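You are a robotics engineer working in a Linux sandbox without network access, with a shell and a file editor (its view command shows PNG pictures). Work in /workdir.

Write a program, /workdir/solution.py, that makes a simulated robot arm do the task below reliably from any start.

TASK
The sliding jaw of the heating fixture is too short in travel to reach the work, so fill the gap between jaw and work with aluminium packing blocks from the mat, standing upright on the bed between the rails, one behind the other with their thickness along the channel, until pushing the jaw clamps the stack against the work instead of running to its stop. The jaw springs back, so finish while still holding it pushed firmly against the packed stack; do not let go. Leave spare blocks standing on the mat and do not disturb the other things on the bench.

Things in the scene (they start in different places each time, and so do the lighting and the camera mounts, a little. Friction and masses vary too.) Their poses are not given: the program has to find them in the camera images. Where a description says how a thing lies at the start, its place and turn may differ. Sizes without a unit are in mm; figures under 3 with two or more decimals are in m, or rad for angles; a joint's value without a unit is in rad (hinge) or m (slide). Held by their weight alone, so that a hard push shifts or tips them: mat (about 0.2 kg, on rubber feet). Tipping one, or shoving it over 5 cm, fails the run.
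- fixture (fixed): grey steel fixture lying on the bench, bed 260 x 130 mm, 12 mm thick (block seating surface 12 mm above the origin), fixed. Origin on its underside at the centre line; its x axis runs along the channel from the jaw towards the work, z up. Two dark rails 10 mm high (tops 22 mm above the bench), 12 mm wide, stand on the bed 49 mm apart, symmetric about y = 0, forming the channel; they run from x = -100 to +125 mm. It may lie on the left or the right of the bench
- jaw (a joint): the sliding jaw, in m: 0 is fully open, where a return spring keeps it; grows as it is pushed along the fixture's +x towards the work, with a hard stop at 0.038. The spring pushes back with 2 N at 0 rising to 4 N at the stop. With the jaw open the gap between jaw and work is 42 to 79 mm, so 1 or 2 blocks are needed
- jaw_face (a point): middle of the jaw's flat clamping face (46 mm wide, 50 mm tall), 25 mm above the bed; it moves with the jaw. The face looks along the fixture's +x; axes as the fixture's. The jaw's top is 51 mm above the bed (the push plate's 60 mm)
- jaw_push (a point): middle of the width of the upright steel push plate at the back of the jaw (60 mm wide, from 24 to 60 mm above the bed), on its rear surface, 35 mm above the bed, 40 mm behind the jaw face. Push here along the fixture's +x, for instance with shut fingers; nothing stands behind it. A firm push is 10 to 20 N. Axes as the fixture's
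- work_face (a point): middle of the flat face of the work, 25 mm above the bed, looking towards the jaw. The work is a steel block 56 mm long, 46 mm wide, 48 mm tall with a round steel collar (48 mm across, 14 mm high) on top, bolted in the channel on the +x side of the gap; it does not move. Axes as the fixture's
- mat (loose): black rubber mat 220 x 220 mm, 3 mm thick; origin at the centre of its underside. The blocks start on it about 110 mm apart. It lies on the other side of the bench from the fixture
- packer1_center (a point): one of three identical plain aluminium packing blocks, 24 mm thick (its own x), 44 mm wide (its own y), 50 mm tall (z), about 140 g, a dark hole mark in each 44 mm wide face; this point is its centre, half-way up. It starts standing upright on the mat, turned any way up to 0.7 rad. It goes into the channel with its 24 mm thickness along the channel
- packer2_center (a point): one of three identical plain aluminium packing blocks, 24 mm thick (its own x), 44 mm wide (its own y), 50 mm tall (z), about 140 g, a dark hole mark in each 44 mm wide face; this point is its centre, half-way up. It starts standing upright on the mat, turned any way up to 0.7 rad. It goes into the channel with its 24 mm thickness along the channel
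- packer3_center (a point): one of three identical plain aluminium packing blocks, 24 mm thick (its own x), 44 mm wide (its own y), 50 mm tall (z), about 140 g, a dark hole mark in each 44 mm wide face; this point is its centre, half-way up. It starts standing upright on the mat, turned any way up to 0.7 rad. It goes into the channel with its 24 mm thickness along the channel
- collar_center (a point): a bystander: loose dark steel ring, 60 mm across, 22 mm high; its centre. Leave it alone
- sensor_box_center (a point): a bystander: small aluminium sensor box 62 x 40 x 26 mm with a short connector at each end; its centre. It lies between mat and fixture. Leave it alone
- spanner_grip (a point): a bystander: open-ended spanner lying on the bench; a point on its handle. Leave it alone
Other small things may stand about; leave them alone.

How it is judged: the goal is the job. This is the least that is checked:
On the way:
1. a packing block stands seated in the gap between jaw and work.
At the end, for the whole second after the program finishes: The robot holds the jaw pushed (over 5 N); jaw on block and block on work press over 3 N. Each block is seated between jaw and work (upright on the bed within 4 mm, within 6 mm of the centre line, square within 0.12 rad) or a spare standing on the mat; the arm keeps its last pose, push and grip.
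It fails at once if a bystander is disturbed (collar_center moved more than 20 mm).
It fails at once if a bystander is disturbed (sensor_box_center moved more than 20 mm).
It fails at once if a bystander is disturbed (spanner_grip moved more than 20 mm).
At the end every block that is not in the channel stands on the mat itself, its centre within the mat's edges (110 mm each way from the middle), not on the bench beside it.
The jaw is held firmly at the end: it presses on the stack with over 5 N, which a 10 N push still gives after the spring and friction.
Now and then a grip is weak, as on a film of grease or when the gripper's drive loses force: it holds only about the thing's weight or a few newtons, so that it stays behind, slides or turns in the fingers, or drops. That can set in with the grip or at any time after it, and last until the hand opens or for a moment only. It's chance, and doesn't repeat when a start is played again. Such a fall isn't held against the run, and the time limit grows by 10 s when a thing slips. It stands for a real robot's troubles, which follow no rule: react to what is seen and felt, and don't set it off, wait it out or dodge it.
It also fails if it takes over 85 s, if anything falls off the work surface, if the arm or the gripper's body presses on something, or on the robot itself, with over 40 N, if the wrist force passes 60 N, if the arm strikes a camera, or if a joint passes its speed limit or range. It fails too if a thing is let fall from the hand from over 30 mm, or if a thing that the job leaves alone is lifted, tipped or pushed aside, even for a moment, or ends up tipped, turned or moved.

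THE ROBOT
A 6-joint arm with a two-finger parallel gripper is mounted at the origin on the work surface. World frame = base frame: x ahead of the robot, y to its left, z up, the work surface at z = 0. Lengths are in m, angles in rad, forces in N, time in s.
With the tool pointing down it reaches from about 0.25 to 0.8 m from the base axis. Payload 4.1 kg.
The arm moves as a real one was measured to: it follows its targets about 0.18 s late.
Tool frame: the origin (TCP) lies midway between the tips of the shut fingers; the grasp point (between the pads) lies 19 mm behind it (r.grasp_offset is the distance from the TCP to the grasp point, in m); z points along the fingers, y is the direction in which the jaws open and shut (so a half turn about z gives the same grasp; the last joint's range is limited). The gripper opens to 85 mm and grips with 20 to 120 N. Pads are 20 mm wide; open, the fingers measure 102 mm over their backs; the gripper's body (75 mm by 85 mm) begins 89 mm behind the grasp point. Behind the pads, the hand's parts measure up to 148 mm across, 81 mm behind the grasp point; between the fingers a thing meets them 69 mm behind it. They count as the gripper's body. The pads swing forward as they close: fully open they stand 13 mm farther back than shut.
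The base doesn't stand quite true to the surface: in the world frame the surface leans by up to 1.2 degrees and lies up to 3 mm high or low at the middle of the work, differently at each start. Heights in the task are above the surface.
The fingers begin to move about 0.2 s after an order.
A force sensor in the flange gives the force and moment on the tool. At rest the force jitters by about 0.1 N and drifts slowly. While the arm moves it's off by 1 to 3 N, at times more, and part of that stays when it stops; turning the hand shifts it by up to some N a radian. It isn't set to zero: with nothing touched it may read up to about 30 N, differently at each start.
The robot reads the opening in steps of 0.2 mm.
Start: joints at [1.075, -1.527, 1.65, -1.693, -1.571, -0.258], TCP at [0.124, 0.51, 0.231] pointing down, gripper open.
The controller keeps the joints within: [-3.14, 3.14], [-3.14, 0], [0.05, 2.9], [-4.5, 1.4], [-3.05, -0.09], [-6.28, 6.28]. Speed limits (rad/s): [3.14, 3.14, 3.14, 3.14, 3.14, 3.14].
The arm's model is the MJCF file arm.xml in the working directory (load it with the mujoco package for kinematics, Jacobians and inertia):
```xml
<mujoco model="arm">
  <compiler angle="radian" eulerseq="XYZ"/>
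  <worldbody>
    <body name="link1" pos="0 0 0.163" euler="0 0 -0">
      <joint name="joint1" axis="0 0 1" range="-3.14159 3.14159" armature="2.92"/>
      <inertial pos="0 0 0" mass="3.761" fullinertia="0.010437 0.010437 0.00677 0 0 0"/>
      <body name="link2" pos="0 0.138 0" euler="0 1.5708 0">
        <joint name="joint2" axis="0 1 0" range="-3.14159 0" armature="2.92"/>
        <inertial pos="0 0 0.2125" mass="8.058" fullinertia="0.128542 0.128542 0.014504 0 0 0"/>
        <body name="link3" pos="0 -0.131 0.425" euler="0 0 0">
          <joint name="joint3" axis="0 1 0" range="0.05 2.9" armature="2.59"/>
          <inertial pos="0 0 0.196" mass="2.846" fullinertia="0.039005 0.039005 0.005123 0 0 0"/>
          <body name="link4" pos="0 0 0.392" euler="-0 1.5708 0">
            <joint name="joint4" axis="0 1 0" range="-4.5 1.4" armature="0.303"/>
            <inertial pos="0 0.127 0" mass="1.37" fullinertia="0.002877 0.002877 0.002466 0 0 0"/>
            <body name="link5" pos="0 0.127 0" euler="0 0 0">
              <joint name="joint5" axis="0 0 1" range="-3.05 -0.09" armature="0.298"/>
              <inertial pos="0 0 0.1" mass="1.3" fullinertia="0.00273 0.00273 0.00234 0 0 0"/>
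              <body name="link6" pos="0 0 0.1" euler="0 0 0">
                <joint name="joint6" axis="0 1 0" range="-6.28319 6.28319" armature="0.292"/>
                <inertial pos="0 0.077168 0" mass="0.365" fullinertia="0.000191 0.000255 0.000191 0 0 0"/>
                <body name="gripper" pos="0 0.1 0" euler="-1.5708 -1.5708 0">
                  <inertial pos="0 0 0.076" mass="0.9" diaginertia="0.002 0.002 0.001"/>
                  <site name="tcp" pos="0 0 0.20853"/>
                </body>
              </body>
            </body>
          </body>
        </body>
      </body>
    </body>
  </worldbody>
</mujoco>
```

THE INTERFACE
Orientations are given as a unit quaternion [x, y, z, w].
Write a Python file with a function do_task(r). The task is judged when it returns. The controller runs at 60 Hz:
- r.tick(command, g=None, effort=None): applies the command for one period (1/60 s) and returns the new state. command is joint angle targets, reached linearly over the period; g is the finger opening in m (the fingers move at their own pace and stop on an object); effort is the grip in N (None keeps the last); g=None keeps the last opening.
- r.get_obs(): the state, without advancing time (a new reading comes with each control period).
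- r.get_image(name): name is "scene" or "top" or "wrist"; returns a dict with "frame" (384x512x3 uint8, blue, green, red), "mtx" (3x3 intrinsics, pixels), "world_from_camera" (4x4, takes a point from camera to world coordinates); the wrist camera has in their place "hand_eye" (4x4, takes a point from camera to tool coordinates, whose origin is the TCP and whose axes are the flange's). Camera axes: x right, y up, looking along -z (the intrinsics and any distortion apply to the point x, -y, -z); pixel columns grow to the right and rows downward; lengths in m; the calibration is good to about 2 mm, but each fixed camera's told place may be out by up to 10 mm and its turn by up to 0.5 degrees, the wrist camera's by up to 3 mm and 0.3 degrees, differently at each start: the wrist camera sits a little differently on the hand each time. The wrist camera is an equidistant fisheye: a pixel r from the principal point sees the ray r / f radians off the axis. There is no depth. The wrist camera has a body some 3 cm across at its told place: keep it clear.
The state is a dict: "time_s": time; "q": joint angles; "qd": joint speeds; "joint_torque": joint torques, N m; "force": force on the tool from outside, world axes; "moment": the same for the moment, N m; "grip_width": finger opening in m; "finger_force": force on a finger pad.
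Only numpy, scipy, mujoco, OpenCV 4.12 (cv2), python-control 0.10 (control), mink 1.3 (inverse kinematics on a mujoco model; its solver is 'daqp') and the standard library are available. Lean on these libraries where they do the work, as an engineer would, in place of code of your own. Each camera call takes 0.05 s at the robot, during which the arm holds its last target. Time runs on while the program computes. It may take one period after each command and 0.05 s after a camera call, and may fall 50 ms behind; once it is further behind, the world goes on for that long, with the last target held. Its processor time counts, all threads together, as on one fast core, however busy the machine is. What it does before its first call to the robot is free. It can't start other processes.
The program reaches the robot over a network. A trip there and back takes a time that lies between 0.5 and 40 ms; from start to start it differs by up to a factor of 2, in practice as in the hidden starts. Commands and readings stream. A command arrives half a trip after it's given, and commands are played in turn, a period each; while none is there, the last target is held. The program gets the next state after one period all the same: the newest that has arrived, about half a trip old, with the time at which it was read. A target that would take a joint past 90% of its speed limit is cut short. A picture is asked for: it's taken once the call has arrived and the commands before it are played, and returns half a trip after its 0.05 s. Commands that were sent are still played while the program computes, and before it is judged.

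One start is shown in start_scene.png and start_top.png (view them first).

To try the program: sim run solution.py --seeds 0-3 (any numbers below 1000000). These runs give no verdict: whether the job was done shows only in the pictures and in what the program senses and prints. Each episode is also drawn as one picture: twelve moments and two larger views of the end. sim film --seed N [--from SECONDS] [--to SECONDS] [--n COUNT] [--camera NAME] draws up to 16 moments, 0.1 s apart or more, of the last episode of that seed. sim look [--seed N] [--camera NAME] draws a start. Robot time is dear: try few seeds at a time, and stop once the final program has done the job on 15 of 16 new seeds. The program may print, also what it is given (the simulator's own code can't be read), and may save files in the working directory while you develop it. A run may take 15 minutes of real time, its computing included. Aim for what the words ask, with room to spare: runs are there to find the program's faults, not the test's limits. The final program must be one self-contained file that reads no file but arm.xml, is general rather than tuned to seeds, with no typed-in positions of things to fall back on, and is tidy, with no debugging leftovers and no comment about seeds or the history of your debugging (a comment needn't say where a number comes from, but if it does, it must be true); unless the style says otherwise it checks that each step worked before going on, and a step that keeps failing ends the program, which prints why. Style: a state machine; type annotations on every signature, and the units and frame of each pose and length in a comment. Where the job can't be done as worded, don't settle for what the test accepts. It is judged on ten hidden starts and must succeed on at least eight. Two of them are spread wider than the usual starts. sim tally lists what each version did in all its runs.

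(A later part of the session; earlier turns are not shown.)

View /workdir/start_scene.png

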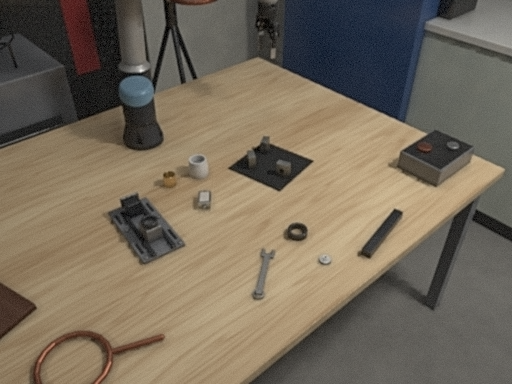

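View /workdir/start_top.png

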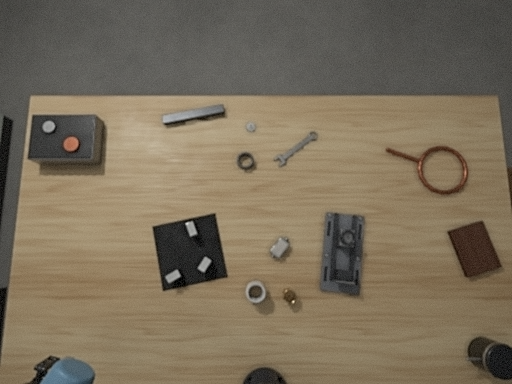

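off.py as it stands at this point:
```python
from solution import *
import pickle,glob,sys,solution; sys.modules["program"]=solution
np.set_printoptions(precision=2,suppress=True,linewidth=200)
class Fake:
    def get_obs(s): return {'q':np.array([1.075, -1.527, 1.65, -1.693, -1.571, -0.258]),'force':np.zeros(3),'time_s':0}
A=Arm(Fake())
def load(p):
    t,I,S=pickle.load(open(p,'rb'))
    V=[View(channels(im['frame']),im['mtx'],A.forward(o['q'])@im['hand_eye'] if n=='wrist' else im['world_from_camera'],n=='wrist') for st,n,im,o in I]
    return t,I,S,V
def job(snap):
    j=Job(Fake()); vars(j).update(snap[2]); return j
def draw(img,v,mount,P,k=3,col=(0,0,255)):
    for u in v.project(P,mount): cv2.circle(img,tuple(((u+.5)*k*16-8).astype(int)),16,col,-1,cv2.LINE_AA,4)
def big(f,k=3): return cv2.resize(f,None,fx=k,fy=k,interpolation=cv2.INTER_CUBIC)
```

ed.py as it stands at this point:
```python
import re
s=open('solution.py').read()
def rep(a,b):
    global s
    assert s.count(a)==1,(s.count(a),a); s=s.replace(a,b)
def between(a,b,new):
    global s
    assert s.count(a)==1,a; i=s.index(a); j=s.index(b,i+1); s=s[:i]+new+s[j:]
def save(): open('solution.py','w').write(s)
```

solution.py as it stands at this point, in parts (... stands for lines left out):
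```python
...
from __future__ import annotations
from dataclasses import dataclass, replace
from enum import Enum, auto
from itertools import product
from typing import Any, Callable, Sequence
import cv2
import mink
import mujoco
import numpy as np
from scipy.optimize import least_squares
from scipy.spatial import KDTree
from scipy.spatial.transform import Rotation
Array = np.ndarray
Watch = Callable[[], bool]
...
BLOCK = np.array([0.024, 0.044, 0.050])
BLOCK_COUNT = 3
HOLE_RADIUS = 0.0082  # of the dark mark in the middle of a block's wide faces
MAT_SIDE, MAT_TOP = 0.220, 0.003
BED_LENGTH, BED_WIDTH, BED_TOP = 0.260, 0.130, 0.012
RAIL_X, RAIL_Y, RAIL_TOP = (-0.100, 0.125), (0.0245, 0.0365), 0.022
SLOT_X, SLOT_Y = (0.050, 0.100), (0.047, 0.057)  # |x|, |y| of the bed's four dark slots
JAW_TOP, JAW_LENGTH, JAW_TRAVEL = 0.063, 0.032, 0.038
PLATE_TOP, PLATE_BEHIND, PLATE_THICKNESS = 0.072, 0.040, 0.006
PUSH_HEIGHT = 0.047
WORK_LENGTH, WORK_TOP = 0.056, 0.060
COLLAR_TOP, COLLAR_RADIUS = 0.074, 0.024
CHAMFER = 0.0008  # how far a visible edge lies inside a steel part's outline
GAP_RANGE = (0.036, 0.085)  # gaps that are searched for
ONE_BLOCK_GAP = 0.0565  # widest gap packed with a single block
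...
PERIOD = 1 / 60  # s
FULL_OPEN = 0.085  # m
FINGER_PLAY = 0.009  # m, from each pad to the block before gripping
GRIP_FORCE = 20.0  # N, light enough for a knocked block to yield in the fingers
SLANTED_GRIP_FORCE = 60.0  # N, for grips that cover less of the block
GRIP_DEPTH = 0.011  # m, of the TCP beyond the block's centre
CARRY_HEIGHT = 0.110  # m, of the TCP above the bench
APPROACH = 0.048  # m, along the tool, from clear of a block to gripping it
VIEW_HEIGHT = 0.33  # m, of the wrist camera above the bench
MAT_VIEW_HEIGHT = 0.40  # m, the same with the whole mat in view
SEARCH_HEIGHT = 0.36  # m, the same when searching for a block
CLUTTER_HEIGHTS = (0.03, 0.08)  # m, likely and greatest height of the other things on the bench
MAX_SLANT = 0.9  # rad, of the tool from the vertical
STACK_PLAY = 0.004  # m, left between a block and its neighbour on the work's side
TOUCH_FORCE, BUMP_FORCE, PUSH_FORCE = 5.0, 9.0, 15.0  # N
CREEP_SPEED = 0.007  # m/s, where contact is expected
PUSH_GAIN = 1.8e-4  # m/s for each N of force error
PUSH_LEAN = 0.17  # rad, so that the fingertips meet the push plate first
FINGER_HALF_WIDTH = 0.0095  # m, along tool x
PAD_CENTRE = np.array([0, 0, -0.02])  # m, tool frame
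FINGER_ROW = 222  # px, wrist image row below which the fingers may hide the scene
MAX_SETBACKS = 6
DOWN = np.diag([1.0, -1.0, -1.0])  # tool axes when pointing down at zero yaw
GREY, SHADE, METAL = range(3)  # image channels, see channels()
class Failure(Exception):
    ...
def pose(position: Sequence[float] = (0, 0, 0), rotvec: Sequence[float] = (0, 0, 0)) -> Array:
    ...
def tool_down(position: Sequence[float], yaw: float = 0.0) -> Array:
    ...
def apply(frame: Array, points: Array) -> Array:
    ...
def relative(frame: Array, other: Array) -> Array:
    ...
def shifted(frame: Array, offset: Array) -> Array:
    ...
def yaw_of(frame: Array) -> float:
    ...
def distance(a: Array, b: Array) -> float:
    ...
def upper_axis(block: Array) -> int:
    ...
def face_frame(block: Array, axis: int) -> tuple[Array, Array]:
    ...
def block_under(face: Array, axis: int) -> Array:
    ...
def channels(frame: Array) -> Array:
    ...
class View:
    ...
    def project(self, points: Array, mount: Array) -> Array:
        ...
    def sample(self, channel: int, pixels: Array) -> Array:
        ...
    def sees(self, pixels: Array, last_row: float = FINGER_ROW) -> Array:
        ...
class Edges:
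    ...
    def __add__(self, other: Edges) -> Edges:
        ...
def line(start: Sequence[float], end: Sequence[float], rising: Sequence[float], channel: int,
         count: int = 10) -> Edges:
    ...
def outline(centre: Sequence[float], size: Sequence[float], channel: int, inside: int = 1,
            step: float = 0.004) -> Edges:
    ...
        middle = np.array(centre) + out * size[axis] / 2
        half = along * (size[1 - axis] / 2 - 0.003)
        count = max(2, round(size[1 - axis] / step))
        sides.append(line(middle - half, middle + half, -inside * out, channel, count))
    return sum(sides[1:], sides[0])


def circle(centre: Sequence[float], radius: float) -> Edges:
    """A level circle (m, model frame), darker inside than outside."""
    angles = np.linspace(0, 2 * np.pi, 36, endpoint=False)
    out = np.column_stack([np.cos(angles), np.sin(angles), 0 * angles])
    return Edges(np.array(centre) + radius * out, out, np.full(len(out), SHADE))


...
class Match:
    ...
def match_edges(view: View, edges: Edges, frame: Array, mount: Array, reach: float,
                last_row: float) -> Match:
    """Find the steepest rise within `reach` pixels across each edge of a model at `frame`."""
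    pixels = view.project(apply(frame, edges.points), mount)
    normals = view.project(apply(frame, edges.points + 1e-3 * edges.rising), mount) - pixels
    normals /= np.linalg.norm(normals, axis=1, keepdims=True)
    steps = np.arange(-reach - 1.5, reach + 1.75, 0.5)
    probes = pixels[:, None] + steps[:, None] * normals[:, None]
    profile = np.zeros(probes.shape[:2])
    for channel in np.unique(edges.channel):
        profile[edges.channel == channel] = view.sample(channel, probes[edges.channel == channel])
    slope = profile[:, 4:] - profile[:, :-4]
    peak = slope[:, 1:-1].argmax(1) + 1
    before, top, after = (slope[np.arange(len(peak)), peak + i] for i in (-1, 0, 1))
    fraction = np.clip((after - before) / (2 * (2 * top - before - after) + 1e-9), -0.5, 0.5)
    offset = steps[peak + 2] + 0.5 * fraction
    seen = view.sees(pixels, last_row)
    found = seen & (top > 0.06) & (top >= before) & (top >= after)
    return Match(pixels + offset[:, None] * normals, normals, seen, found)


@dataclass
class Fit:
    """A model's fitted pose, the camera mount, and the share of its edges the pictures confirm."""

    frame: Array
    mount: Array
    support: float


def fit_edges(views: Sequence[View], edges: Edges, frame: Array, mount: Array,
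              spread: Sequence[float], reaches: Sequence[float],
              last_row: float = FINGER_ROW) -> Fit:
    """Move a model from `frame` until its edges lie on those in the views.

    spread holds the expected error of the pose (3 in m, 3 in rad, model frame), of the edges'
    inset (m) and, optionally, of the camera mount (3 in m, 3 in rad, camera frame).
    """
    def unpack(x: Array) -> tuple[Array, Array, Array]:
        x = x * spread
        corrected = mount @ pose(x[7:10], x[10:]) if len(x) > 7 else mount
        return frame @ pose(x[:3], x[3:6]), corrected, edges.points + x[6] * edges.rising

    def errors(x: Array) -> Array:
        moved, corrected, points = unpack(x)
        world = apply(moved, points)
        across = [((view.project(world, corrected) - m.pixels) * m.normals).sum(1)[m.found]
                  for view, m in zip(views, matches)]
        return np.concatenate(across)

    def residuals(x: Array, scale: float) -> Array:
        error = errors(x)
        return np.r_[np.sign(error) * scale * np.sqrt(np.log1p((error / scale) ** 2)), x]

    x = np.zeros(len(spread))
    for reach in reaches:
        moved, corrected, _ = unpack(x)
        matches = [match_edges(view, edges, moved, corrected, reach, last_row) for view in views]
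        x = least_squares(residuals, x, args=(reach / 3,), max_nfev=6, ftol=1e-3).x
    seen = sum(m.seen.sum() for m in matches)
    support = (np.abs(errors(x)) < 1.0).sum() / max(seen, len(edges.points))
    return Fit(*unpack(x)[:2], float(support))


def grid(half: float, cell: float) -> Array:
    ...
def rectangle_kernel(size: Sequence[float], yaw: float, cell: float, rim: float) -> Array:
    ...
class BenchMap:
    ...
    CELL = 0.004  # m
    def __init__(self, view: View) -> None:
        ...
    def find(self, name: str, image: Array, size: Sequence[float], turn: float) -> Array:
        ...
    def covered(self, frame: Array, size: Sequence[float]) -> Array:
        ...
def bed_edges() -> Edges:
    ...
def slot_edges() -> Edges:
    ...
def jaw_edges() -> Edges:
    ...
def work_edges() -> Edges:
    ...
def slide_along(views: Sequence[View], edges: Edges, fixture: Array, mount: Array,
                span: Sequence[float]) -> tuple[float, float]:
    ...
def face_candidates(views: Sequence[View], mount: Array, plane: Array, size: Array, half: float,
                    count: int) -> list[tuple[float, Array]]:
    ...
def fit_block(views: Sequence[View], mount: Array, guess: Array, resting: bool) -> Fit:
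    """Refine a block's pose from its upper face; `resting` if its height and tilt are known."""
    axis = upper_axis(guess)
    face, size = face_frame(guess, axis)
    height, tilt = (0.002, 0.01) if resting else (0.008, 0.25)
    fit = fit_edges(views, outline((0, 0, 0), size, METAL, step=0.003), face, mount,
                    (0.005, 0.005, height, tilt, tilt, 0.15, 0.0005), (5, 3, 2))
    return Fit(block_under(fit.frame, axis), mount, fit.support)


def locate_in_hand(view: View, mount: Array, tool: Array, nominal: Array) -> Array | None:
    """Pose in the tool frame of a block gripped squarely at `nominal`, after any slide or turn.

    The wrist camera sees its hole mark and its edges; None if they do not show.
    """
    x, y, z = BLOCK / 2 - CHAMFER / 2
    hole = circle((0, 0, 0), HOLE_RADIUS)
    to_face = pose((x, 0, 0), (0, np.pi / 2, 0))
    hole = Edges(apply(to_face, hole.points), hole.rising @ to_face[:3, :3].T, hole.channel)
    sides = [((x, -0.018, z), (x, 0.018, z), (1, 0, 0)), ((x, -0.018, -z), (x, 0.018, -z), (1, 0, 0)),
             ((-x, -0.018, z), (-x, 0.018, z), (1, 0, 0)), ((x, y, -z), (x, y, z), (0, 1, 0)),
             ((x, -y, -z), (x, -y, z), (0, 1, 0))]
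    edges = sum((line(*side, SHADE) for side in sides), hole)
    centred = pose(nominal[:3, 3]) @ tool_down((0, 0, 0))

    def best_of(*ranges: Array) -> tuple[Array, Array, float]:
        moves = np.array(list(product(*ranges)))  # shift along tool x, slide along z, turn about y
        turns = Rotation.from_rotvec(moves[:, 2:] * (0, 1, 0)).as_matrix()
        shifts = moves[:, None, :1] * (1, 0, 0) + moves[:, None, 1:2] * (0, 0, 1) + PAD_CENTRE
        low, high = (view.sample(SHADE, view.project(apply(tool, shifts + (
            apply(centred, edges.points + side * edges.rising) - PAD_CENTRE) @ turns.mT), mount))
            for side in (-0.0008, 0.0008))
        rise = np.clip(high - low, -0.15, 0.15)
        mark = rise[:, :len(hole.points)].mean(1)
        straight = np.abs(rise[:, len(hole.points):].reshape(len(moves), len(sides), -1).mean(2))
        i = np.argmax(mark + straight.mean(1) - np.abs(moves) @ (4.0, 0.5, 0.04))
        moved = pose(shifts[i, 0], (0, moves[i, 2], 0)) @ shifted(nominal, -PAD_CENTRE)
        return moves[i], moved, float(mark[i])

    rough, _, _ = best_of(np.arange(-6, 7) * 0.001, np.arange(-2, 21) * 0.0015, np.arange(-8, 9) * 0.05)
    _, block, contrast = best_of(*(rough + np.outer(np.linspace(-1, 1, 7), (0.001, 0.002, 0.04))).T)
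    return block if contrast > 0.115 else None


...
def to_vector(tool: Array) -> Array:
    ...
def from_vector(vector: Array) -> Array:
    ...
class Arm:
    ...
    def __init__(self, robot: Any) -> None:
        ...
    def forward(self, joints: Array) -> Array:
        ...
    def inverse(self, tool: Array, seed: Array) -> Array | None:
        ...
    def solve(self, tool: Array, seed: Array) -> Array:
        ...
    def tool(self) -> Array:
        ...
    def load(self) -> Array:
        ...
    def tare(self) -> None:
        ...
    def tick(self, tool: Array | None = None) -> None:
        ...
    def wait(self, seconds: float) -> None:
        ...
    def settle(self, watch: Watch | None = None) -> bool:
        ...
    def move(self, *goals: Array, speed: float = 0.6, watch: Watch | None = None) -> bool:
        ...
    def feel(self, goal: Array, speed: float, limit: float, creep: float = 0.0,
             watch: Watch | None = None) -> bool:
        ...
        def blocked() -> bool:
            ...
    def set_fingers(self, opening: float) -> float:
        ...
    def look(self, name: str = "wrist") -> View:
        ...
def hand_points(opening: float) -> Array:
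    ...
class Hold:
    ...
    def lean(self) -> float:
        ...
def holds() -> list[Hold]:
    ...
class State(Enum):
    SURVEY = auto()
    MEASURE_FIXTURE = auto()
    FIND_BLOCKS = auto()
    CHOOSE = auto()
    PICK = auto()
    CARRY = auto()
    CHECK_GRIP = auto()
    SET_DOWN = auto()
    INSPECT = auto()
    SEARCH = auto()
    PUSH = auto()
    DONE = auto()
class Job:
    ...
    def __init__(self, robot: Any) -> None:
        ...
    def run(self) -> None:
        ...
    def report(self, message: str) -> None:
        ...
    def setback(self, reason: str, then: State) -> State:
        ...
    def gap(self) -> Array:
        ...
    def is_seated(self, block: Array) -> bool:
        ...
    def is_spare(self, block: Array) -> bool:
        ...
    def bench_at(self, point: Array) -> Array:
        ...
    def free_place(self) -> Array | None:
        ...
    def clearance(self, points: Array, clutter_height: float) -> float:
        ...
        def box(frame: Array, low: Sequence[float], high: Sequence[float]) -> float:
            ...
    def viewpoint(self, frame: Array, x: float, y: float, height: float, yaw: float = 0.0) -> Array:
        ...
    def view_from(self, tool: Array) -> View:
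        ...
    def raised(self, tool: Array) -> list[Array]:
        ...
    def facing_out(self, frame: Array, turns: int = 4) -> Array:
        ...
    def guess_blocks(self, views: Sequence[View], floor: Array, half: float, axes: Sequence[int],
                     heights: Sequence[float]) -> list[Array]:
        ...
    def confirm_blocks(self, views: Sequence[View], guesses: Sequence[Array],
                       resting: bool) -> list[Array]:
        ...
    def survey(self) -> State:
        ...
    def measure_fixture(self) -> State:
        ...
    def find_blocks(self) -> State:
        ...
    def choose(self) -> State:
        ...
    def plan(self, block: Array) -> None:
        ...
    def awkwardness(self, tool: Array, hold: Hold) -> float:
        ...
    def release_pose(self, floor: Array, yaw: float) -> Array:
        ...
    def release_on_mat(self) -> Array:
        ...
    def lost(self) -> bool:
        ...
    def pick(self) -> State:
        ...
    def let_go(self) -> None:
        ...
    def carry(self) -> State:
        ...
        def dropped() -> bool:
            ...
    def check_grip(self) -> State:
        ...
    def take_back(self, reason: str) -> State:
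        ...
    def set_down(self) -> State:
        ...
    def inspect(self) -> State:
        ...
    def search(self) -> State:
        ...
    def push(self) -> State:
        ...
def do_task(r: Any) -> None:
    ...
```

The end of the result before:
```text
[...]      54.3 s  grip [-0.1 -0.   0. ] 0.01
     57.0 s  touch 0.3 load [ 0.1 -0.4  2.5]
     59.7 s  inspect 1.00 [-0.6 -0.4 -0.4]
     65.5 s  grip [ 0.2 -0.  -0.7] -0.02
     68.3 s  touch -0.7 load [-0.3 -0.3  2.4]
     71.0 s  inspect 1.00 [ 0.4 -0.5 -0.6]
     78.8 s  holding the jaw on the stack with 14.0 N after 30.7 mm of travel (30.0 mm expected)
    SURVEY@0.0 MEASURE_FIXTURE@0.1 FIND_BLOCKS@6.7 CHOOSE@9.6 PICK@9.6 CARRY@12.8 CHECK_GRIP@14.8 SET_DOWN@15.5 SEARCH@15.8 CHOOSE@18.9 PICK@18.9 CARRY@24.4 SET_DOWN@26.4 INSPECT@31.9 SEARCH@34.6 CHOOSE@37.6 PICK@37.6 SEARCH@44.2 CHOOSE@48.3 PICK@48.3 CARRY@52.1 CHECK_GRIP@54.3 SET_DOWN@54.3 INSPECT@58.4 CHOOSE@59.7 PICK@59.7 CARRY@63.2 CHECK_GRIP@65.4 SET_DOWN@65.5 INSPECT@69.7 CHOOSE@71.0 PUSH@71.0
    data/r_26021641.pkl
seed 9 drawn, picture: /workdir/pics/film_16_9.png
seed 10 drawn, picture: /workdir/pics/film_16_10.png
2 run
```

```bash
cd /workdir; cat > t5.py <<'E'
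from off import *
ims=[]
for p in ['data/r_25912844.pkl','data/r_25924333.pkl','data/r_26024019.pkl','data/r_26021641.pkl']:
    t,I,S,V=load(p)
    for k,sn in enumerate(S):
        if sn[0]=='SEARCH': ims.append([I[sn[1]+i][2]['frame'][:260,40:472] for i in range(3)]+[I[sn[1]-1][2]['frame'][:260,40:472]])
print(len(ims))
cv2.imwrite('m.png',np.vstack([np.hstack(r) for r in ims[:5]])); cv2.imwrite('m1.png',np.vstack([np.hstack(r) for r in ims[5:]]))
E
python t5.py
```

View /workdir/m.png

View /workdir/m1.png

```text
10
```

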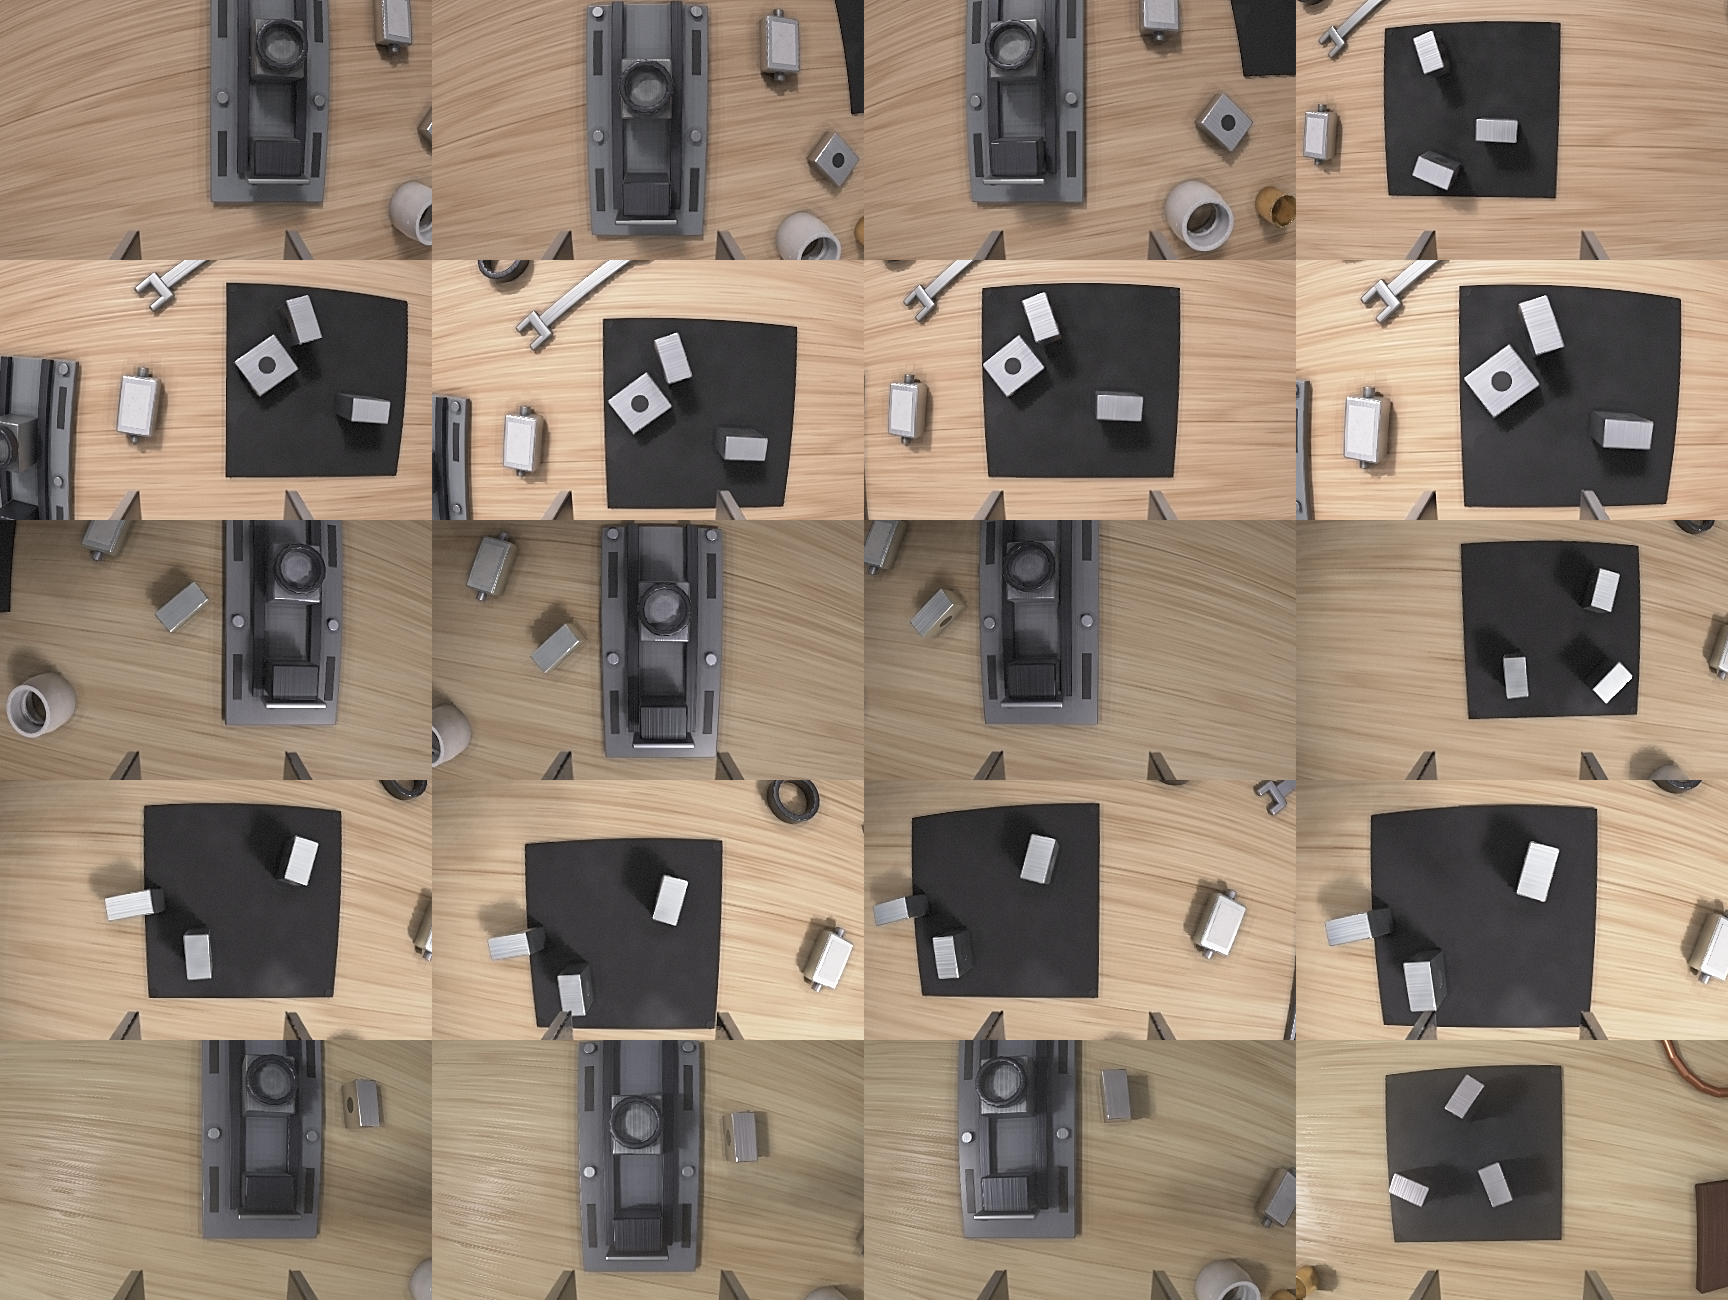

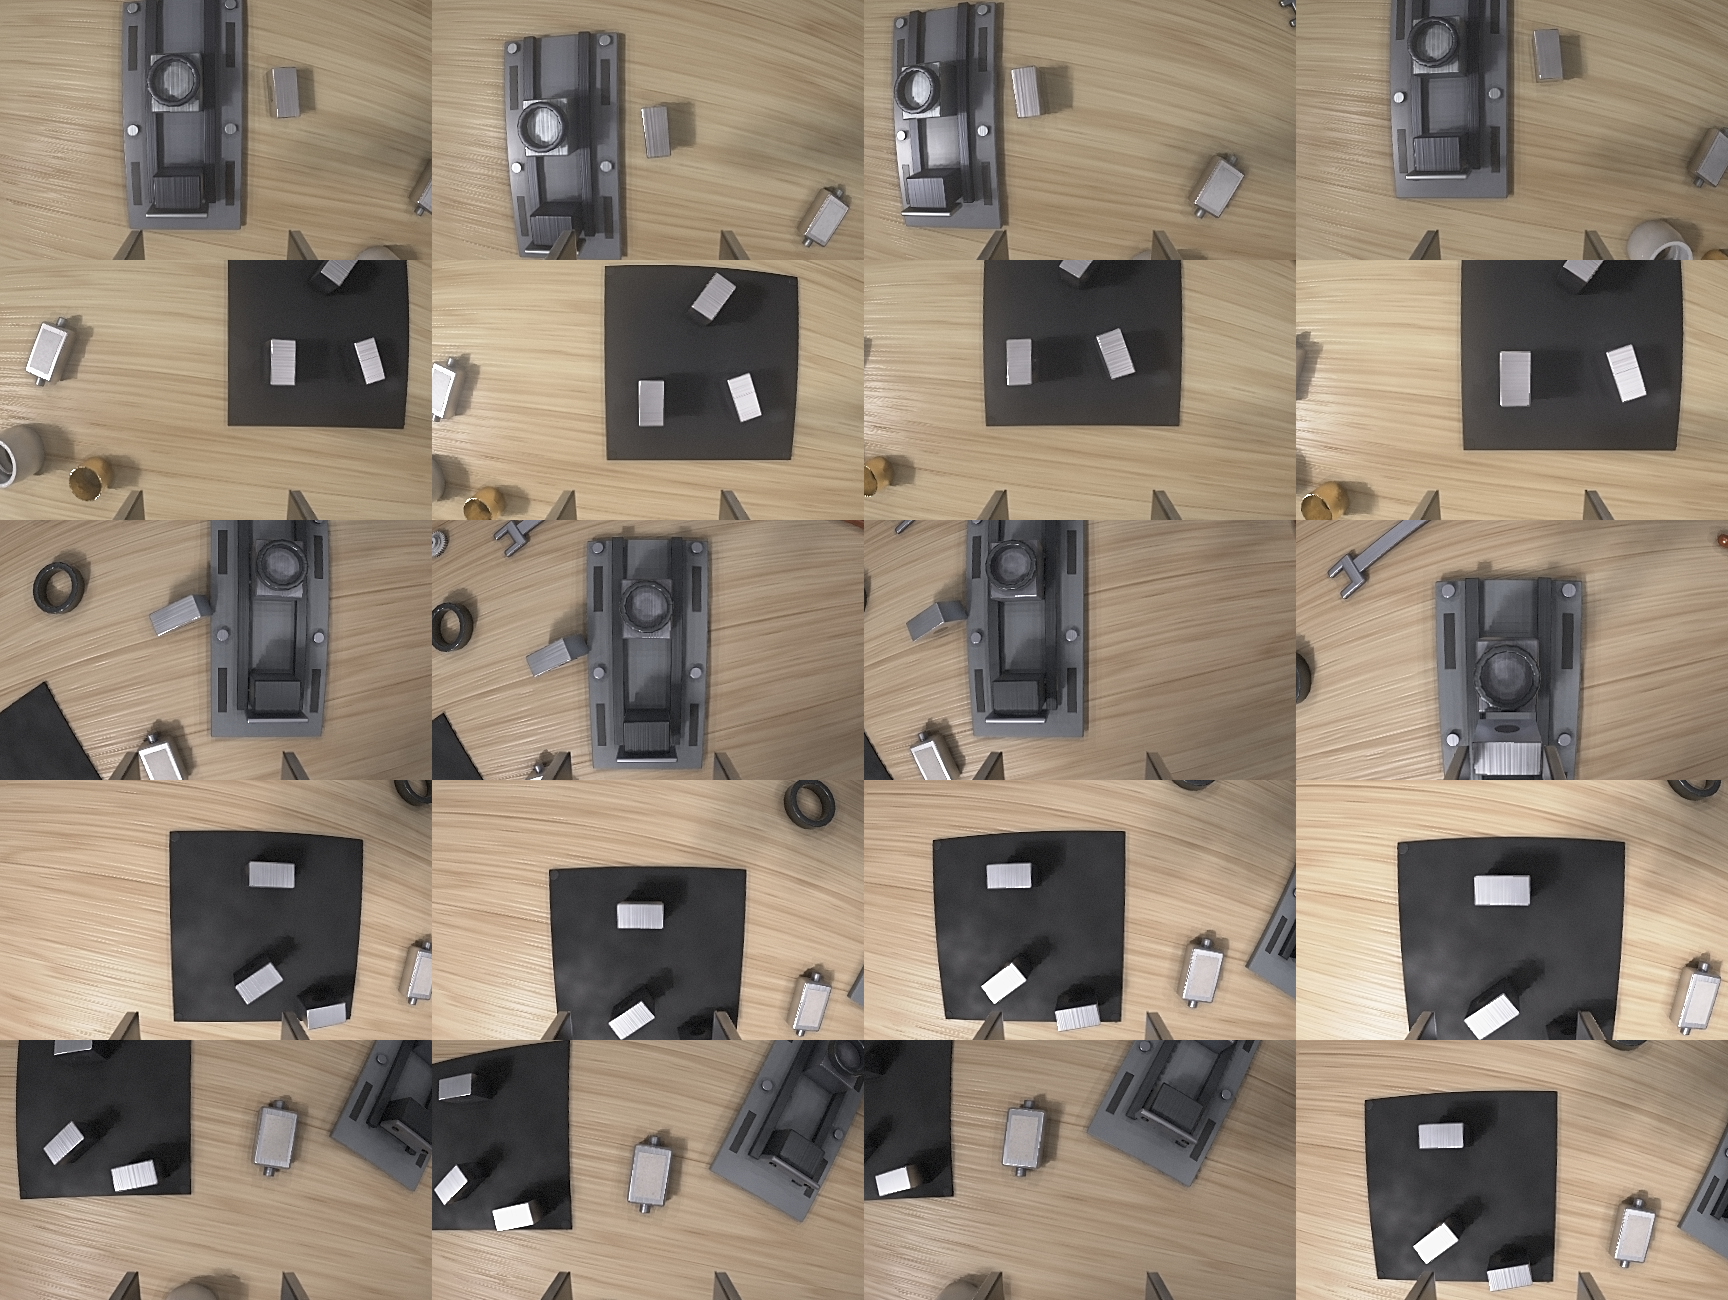

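```bash
cd /workdir; cat > p4.py <<'E'
from ed import *
between("    seen = sum(m.seen.sum()","def grid(",'''    hits = np.concatenate([np.flatnonzero(m.found) for m in matches])[np.abs(errors(x)) < 1.0]
    chances = np.maximum(sum(m.seen.astype(int) for m in matches), (len(views) + 1) // 2)
    shares = np.sort(np.bincount(hits, minlength=len(edges.points)) / chances)
    return Fit(*unpack(x)[:2], float(shares.mean()), float(shares[:len(shares) // 6].mean()))


''')
rep('''    """A model's fitted pose, the camera mount, and the share of its edges the pictures confirm."""

    frame: Array
    mount: Array
    support: float
''','''    """A model fitted to pictures."""

    frame: Array  # its pose
    mount: Array  # true wrist camera pose in the told one
    support: float  # share of its edge points that the pictures confirm
    weakest: float  # the same for the worst sixth of the points
''')
between("    fit = fit_edges(views, outline((0, 0, 0), size, METAL","def locate_in_hand",'''    edges = outline((0, 0, 0), size, METAL, step=0.003)
    if axis == 0:
        edges += circle((0, 0, 0), HOLE_RADIUS, 16)
    fit = fit_edges(views, edges, face, mount, (0.005, 0.005, height, tilt, tilt, 0.15, 0.0004),
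                    (4, 2, 2) if resting else (5, 3, 2))
    return replace(fit, frame=block_under(fit.frame, axis))


''')
rep("def circle(centre: Sequence[float], radius: float) -> Edges:","def circle(centre: Sequence[float], radius: float, count: int = 36) -> Edges:")
rep("2 * np.pi, 36, endpoint","2 * np.pi, count, endpoint")
rep("height, tilt = (0.002, 0.01) if resting","height, tilt = (0.001, 0.01) if resting")
save()
E
python p4.py; cat > t6.py <<'E'
from off import *
import time
for p in sys.argv[1:]:
    t,I,S,V=load(p)
    for k,sn in enumerate(S):
        if sn[0]=='SEARCH':
            j=job(sn); views=V[sn[1]:sn[1]+3]; floor=j.facing_out(j.bench_at(j.last_seen))
            G=j.guess_blocks(views, floor, 0.2, range(3), [MAT_TOP / 2])
            if distance(floor, j.fixture) < 0.25: G+=j.guess_blocks(views, j.gap, 0.09, range(3),[BED_TOP, RAIL_TOP, 0.04, JAW_TOP])[:16]
            print(p,k)
            for g in G:
                a,b=fit_block(views,j.mount,g,True),fit_block(views,j.mount,g,False)
                if max(a.support,b.support)>.6:
                    foot=apply(a.frame,np.array(list(product((-.35,0,.35),repeat=3)))*BLOCK)
                    print('  ',upper_axis(g),a.frame[:3,3]*1e3,'rest %.2f %.2f  free %.2f %.2f'%(a.support,a.weakest,b.support,b.weakest),b.frame[2,:3],'z %.1f'%(relative(j.bench_at(b.frame[:3,3]),b.frame)[2,3]*1e3),'clut %.2f'%(j.clutter.query(foot[:,:2])[0]<.005).mean())
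E
python t6.py data/r_25912844.pkl data/r_25924333.pkl data/r_26024019.pkl data/r_26021641.pkl
```

```text
data/r_25912844.pkl 6
   0 [408.56 -19.97  13.03] rest 0.96 0.77  free 0.97 0.85 [ 1.   -0.09  0.01] z 13.2 clut 0.00
   2 [423.67   6.16  26.96] rest 0.29 0.00  free 0.72 0.00 [0.25 0.01 0.97] z -0.3 clut 0.00
data/r_25912844.pkl 12
   2 [ 539.27 -210.32   25.1 ] rest 0.99 0.95  free 1.00 1.00 [0.02 0.02 1.  ] z 29.0 clut 0.00
   2 [ 628.24 -138.2    27.23] rest 1.00 1.00  free 1.00 1.00 [-0.02 -0.    1.  ] z 29.0 clut 0.00
   0 [ 583.34 -104.61   14.32] rest 1.00 1.00  free 1.00 1.00 [ 1.    0.   -0.01] z 15.8 clut 0.00
   1 [ 631.29 -137.65   26.61] rest 0.65 0.00  free 0.77 0.33 [0.06 0.94 0.35] z 32.6 clut 0.00
   1 [ 538.14 -213.37   21.68] rest 0.71 0.00  free 0.91 0.46 [-0.06  0.98 -0.21] z 29.0 clut 0.00
   0 [540.92  27.51  14.14] rest 0.50 0.00  free 0.63 0.00 [ 0.93 -0.36  0.11] z 14.2 clut 1.00
data/r_25924333.pkl 6
   1 [ 443.17 -119.4    24.74] rest 0.87 0.17  free 0.97 0.79 [0.01 0.99 0.11] z 22.5 clut 0.00
   2 [ 442.62 -120.17   27.24] rest 0.71 0.33  free 0.90 0.52 [-0.18  0.14  0.97] z 21.4 clut 0.00
   2 [ 392.16 -240.01   30.3 ] rest 0.33 0.00  free 0.64 0.29 [-0.18  0.28  0.94] z 36.7 clut 0.00
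   0 [517.91 -20.1   13.12] rest 0.55 0.00  free 0.70 0.00 [ 0.98 -0.22  0.  ] z 10.4 clut 1.00
   2 [ 445.24 -123.82   38.76] rest 0.54 0.24  free 0.91 0.52 [-0.17  0.15  0.97] z 21.9 clut 0.00
   2 [ 447.06 -126.86   48.85] rest 0.55 0.24  free 0.91 0.57 [-0.17  0.15  0.97] z 22.4 clut 0.00
   1 [ 443.09 -121.07   35.07] rest 0.62 0.33  free 0.95 0.67 [0.01 0.99 0.11] z 22.7 clut 0.00
   1 [ 447.94 -126.56   45.63] rest 0.53 0.17  free 0.95 0.67 [0.01 0.99 0.11] z 23.1 clut 0.00
   2 [ 400.   -233.12   68.36] rest 0.51 0.14  free 0.60 0.33 [-0.08 -0.16  0.98] z 68.5 clut 0.00
   2 [ 397.97 -240.15   50.12] rest 0.66 0.33  free 0.61 0.14 [-0.17 -0.16  0.97] z 48.4 clut 0.00
   1 [ 397.21 -242.09   46.84] rest 0.51 0.00  free 0.67 0.21 [-0.15  0.98 -0.13] z 40.6 clut 0.00
data/r_25924333.pkl 12
   2 [553.92 186.65  28.08] rest 1.00 1.00  free 1.00 1.00 [0.01 0.01 1.  ] z 28.8 clut 0.00
   1 [551.11 186.69  27.58] rest 0.69 0.00  free 0.71 0.33 [-0.04  0.92 -0.4 ] z 32.2 clut 0.00
   1 [485.39 344.56  23.28] rest 0.87 0.33  free 1.00 1.00 [0.   0.99 0.12] z 23.3 clut 0.00
   2 [486.52 341.4   25.01] rest 0.88 0.33  free 0.88 0.48 [0.17 0.08 0.98] z 23.3 clut 0.00
   2 [445.43 269.44  27.95] rest 1.00 1.00  free 1.00 1.00 [0.   0.02 1.  ] z 28.2 clut 0.00
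   1 [441.58 269.49  27.77] rest 0.76 0.00  free 0.90 0.50 [-0.08  0.96 -0.27] z 30.9 clut 0.00
data/r_26024019.pkl 6
   1 [494.79 208.76  22.39] rest 0.81 0.04  free 0.89 0.62 [0.05 0.98 0.18] z 21.2 clut 0.00
   2 [494.89 210.64  24.54] rest 0.59 0.33  free 0.93 0.52 [-0.18  0.04  0.98] z 19.8 clut 0.00
   1 [492.83 211.72  31.76] rest 0.28 0.00  free 0.90 0.62 [0.05 0.98 0.18] z 21.4 clut 0.00
   2 [492.02 214.5   35.79] rest 0.41 0.19  free 0.93 0.57 [-0.18  0.04  0.98] z 20.1 clut 0.00
   1 [492.87 217.13  43.63] rest 0.27 0.00  free 0.91 0.62 [0.05 0.98 0.19] z 21.8 clut 0.00
   2 [488.59 221.59  47.02] rest 0.47 0.33  free 0.90 0.57 [-0.18  0.03  0.98] z 20.4 clut 0.00
data/r_26024019.pkl 9
   1 [495.86 208.83  22.15] rest 0.75 0.00  free 0.92 0.58 [ 0.07  0.98 -0.21] z 20.6 clut 0.00
   2 [496.52 210.05  24.68] rest 0.52 0.19  free 0.76 0.48 [0.37 0.01 0.93] z 19.2 clut 0.00
   2 [478.81 313.8   26.43] rest 0.48 0.00  free 0.68 0.10 [ 0.28 -0.02  0.96] z 35.2 clut 0.00
   1 [443.24  -1.6   27.18] rest 0.62 0.31  free 0.50 0.08 [-0.5   0.87 -0.06] z 19.3 clut 0.67
   2 [480.1  310.07  36.15] rest 0.55 0.00  free 0.61 0.00 [ 0.29 -0.05  0.95] z 36.3 clut 0.00
   1 [497.92 210.16  32.41] rest 0.37 0.08  free 0.93 0.62 [ 0.08  0.97 -0.21] z 20.8 clut 0.00
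   2 [494.64 213.64  38.  ] rest 0.48 0.19  free 0.68 0.10 [-0.24 -0.03  0.97] z 22.6 clut 0.00
   2 [494.84 211.71  47.53] rest 0.36 0.05  free 0.70 0.14 [-0.26 -0.03  0.97] z 22.9 clut 0.00
   1 [496.28 214.54  44.16] rest 0.41 0.00  free 0.93 0.58 [ 0.08  0.98 -0.2 ] z 20.9 clut 0.00
data/r_26024019.pkl 15
   2 [ 452.27 -266.56   30.81] rest 1.00 1.00  free 1.00 1.00 [-0.02 -0.03  1.  ] z 28.5 clut 0.00
   2 [ 471.79 -355.3    31.06] rest 1.00 1.00  free 1.00 1.00 [0.03 0.01 1.  ] z 28.4 clut 0.00
   1 [ 448.93 -267.1    30.62] rest 0.68 0.00  free 0.59 0.33 [ 0.01  0.91 -0.41] z 32.0 clut 0.00
   1 [ 474.46 -354.72   30.74] rest 0.77 0.00  free 0.79 0.33 [ 0.13  0.94 -0.32] z 30.6 clut 0.00
   2 [ 563.18 -310.74   29.3 ] rest 0.76 0.50  free 0.76 0.50 [-0.08  0.02  1.  ] z 28.1 clut 0.00
   1 [ 567.21 -313.06   26.71] rest 0.57 0.00  free 0.75 0.50 [-0.07  0.96 -0.27] z 27.5 clut 0.00
data/r_26021641.pkl 8
   2 [686.87 -81.68  26.35] rest 0.58 0.19  free 0.91 0.67 [-0.19 -0.08  0.98] z 15.7 clut 0.00
   1 [687.1  -79.25  22.72] rest 0.71 0.33  free 0.93 0.62 [-0.08  0.96  0.28] z 22.5 clut 0.00
   2 [ 588.18 -156.19   27.73] rest 0.53 0.24  free 0.87 0.33 [-0.18 -0.23  0.96] z 34.1 clut 0.00
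   1 [ 586.   -156.43   24.09] rest 0.60 0.08  free 0.64 0.33 [-0.19  0.98 -0.09] z 23.6 clut 0.00
   2 [687.39 -85.47  36.59] rest 0.56 0.24  free 0.91 0.67 [-0.17 -0.09  0.98] z 16.4 clut 0.00
   1 [687.02 -86.    44.28] rest 0.49 0.17  free 0.90 0.62 [-0.09  0.96  0.28] z 23.1 clut 0.00
   1 [ 595.72 -160.03   62.37] rest 0.66 0.33  free 0.67 0.33 [-0.14  0.98  0.12] z 62.3 clut 0.00
   1 [687.61 -84.37  33.74] rest 0.49 0.00  free 0.94 0.62 [-0.08  0.96  0.28] z 22.9 clut 0.00
   2 [687.2  -90.72  46.1 ] rest 0.52 0.00  free 0.68 0.19 [0.39 0.01 0.92] z 27.3 clut 0.00
   2 [ 600.86 -167.3    88.42] rest 0.61 0.33  free 0.60 0.33 [ 0.11 -0.    0.99] z 87.1 clut 0.00
   2 [ 590.84 -159.69   37.46] rest 0.69 0.00  free 0.86 0.33 [-0.18 -0.23  0.96] z 34.4 clut 0.00
   1 [ 592.85 -153.33   43.02] rest 0.75 0.21  free 0.83 0.33 [-0.22  0.93 -0.31] z 45.5 clut 0.00
data/r_26021641.pkl 14
   2 [589.52 204.25  30.22] rest 1.00 1.00  free 1.00 1.00 [ 0.09 -0.01  1.  ] z 28.4 clut 0.00
   1 [589.89 202.37  27.98] rest 0.78 0.12  free 0.85 0.46 [-0.03  0.94 -0.34] z 25.7 clut 0.00
   2 [483.56 191.22  31.45] rest 0.97 0.79  free 0.97 0.79 [0.05 0.01 1.  ] z 27.8 clut 0.00
   1 [480.44 192.85  30.48] rest 0.71 0.00  free 0.84 0.19 [0.02 0.98 0.18] z 28.7 clut 0.00
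data/r_26021641.pkl 17
   2 [463.48 110.97  31.08] rest 1.00 1.00  free 1.00 1.00 [0.02 0.   1.  ] z 28.1 clut 0.00
   1 [461.71 114.55  28.22] rest 0.71 0.00  free 0.95 0.67 [0.02 0.98 0.17] z 28.9 clut 0.00
   2 [589.07 205.04  29.71] rest 1.00 1.00  free 1.00 1.00 [-0.02  0.    1.  ] z 27.9 clut 0.00
   2 [483.28 191.8   31.46] rest 1.00 1.00  free 1.00 1.00 [-0.01  0.02  1.  ] z 28.2 clut 0.00
   1 [480.92 196.41  29.6 ] rest 0.74 0.00  free 0.95 0.67 [0.07 0.99 0.14] z 30.1 clut 0.00
   1 [590.49 205.81  27.56] rest 0.80 0.06  free 0.99 0.92 [0.02 0.99 0.14] z 30.6 clut 0.00
   2 [ 590.89 -158.9    37.87] rest 0.67 0.00  free 0.72 0.33 [0.08 0.14 0.99] z 37.2 clut 0.00
   1 [ 593.23 -155.55   35.24] rest 0.47 0.00  free 0.73 0.38 [ 0.13  0.96 -0.25] z 46.9 clut 0.00
```

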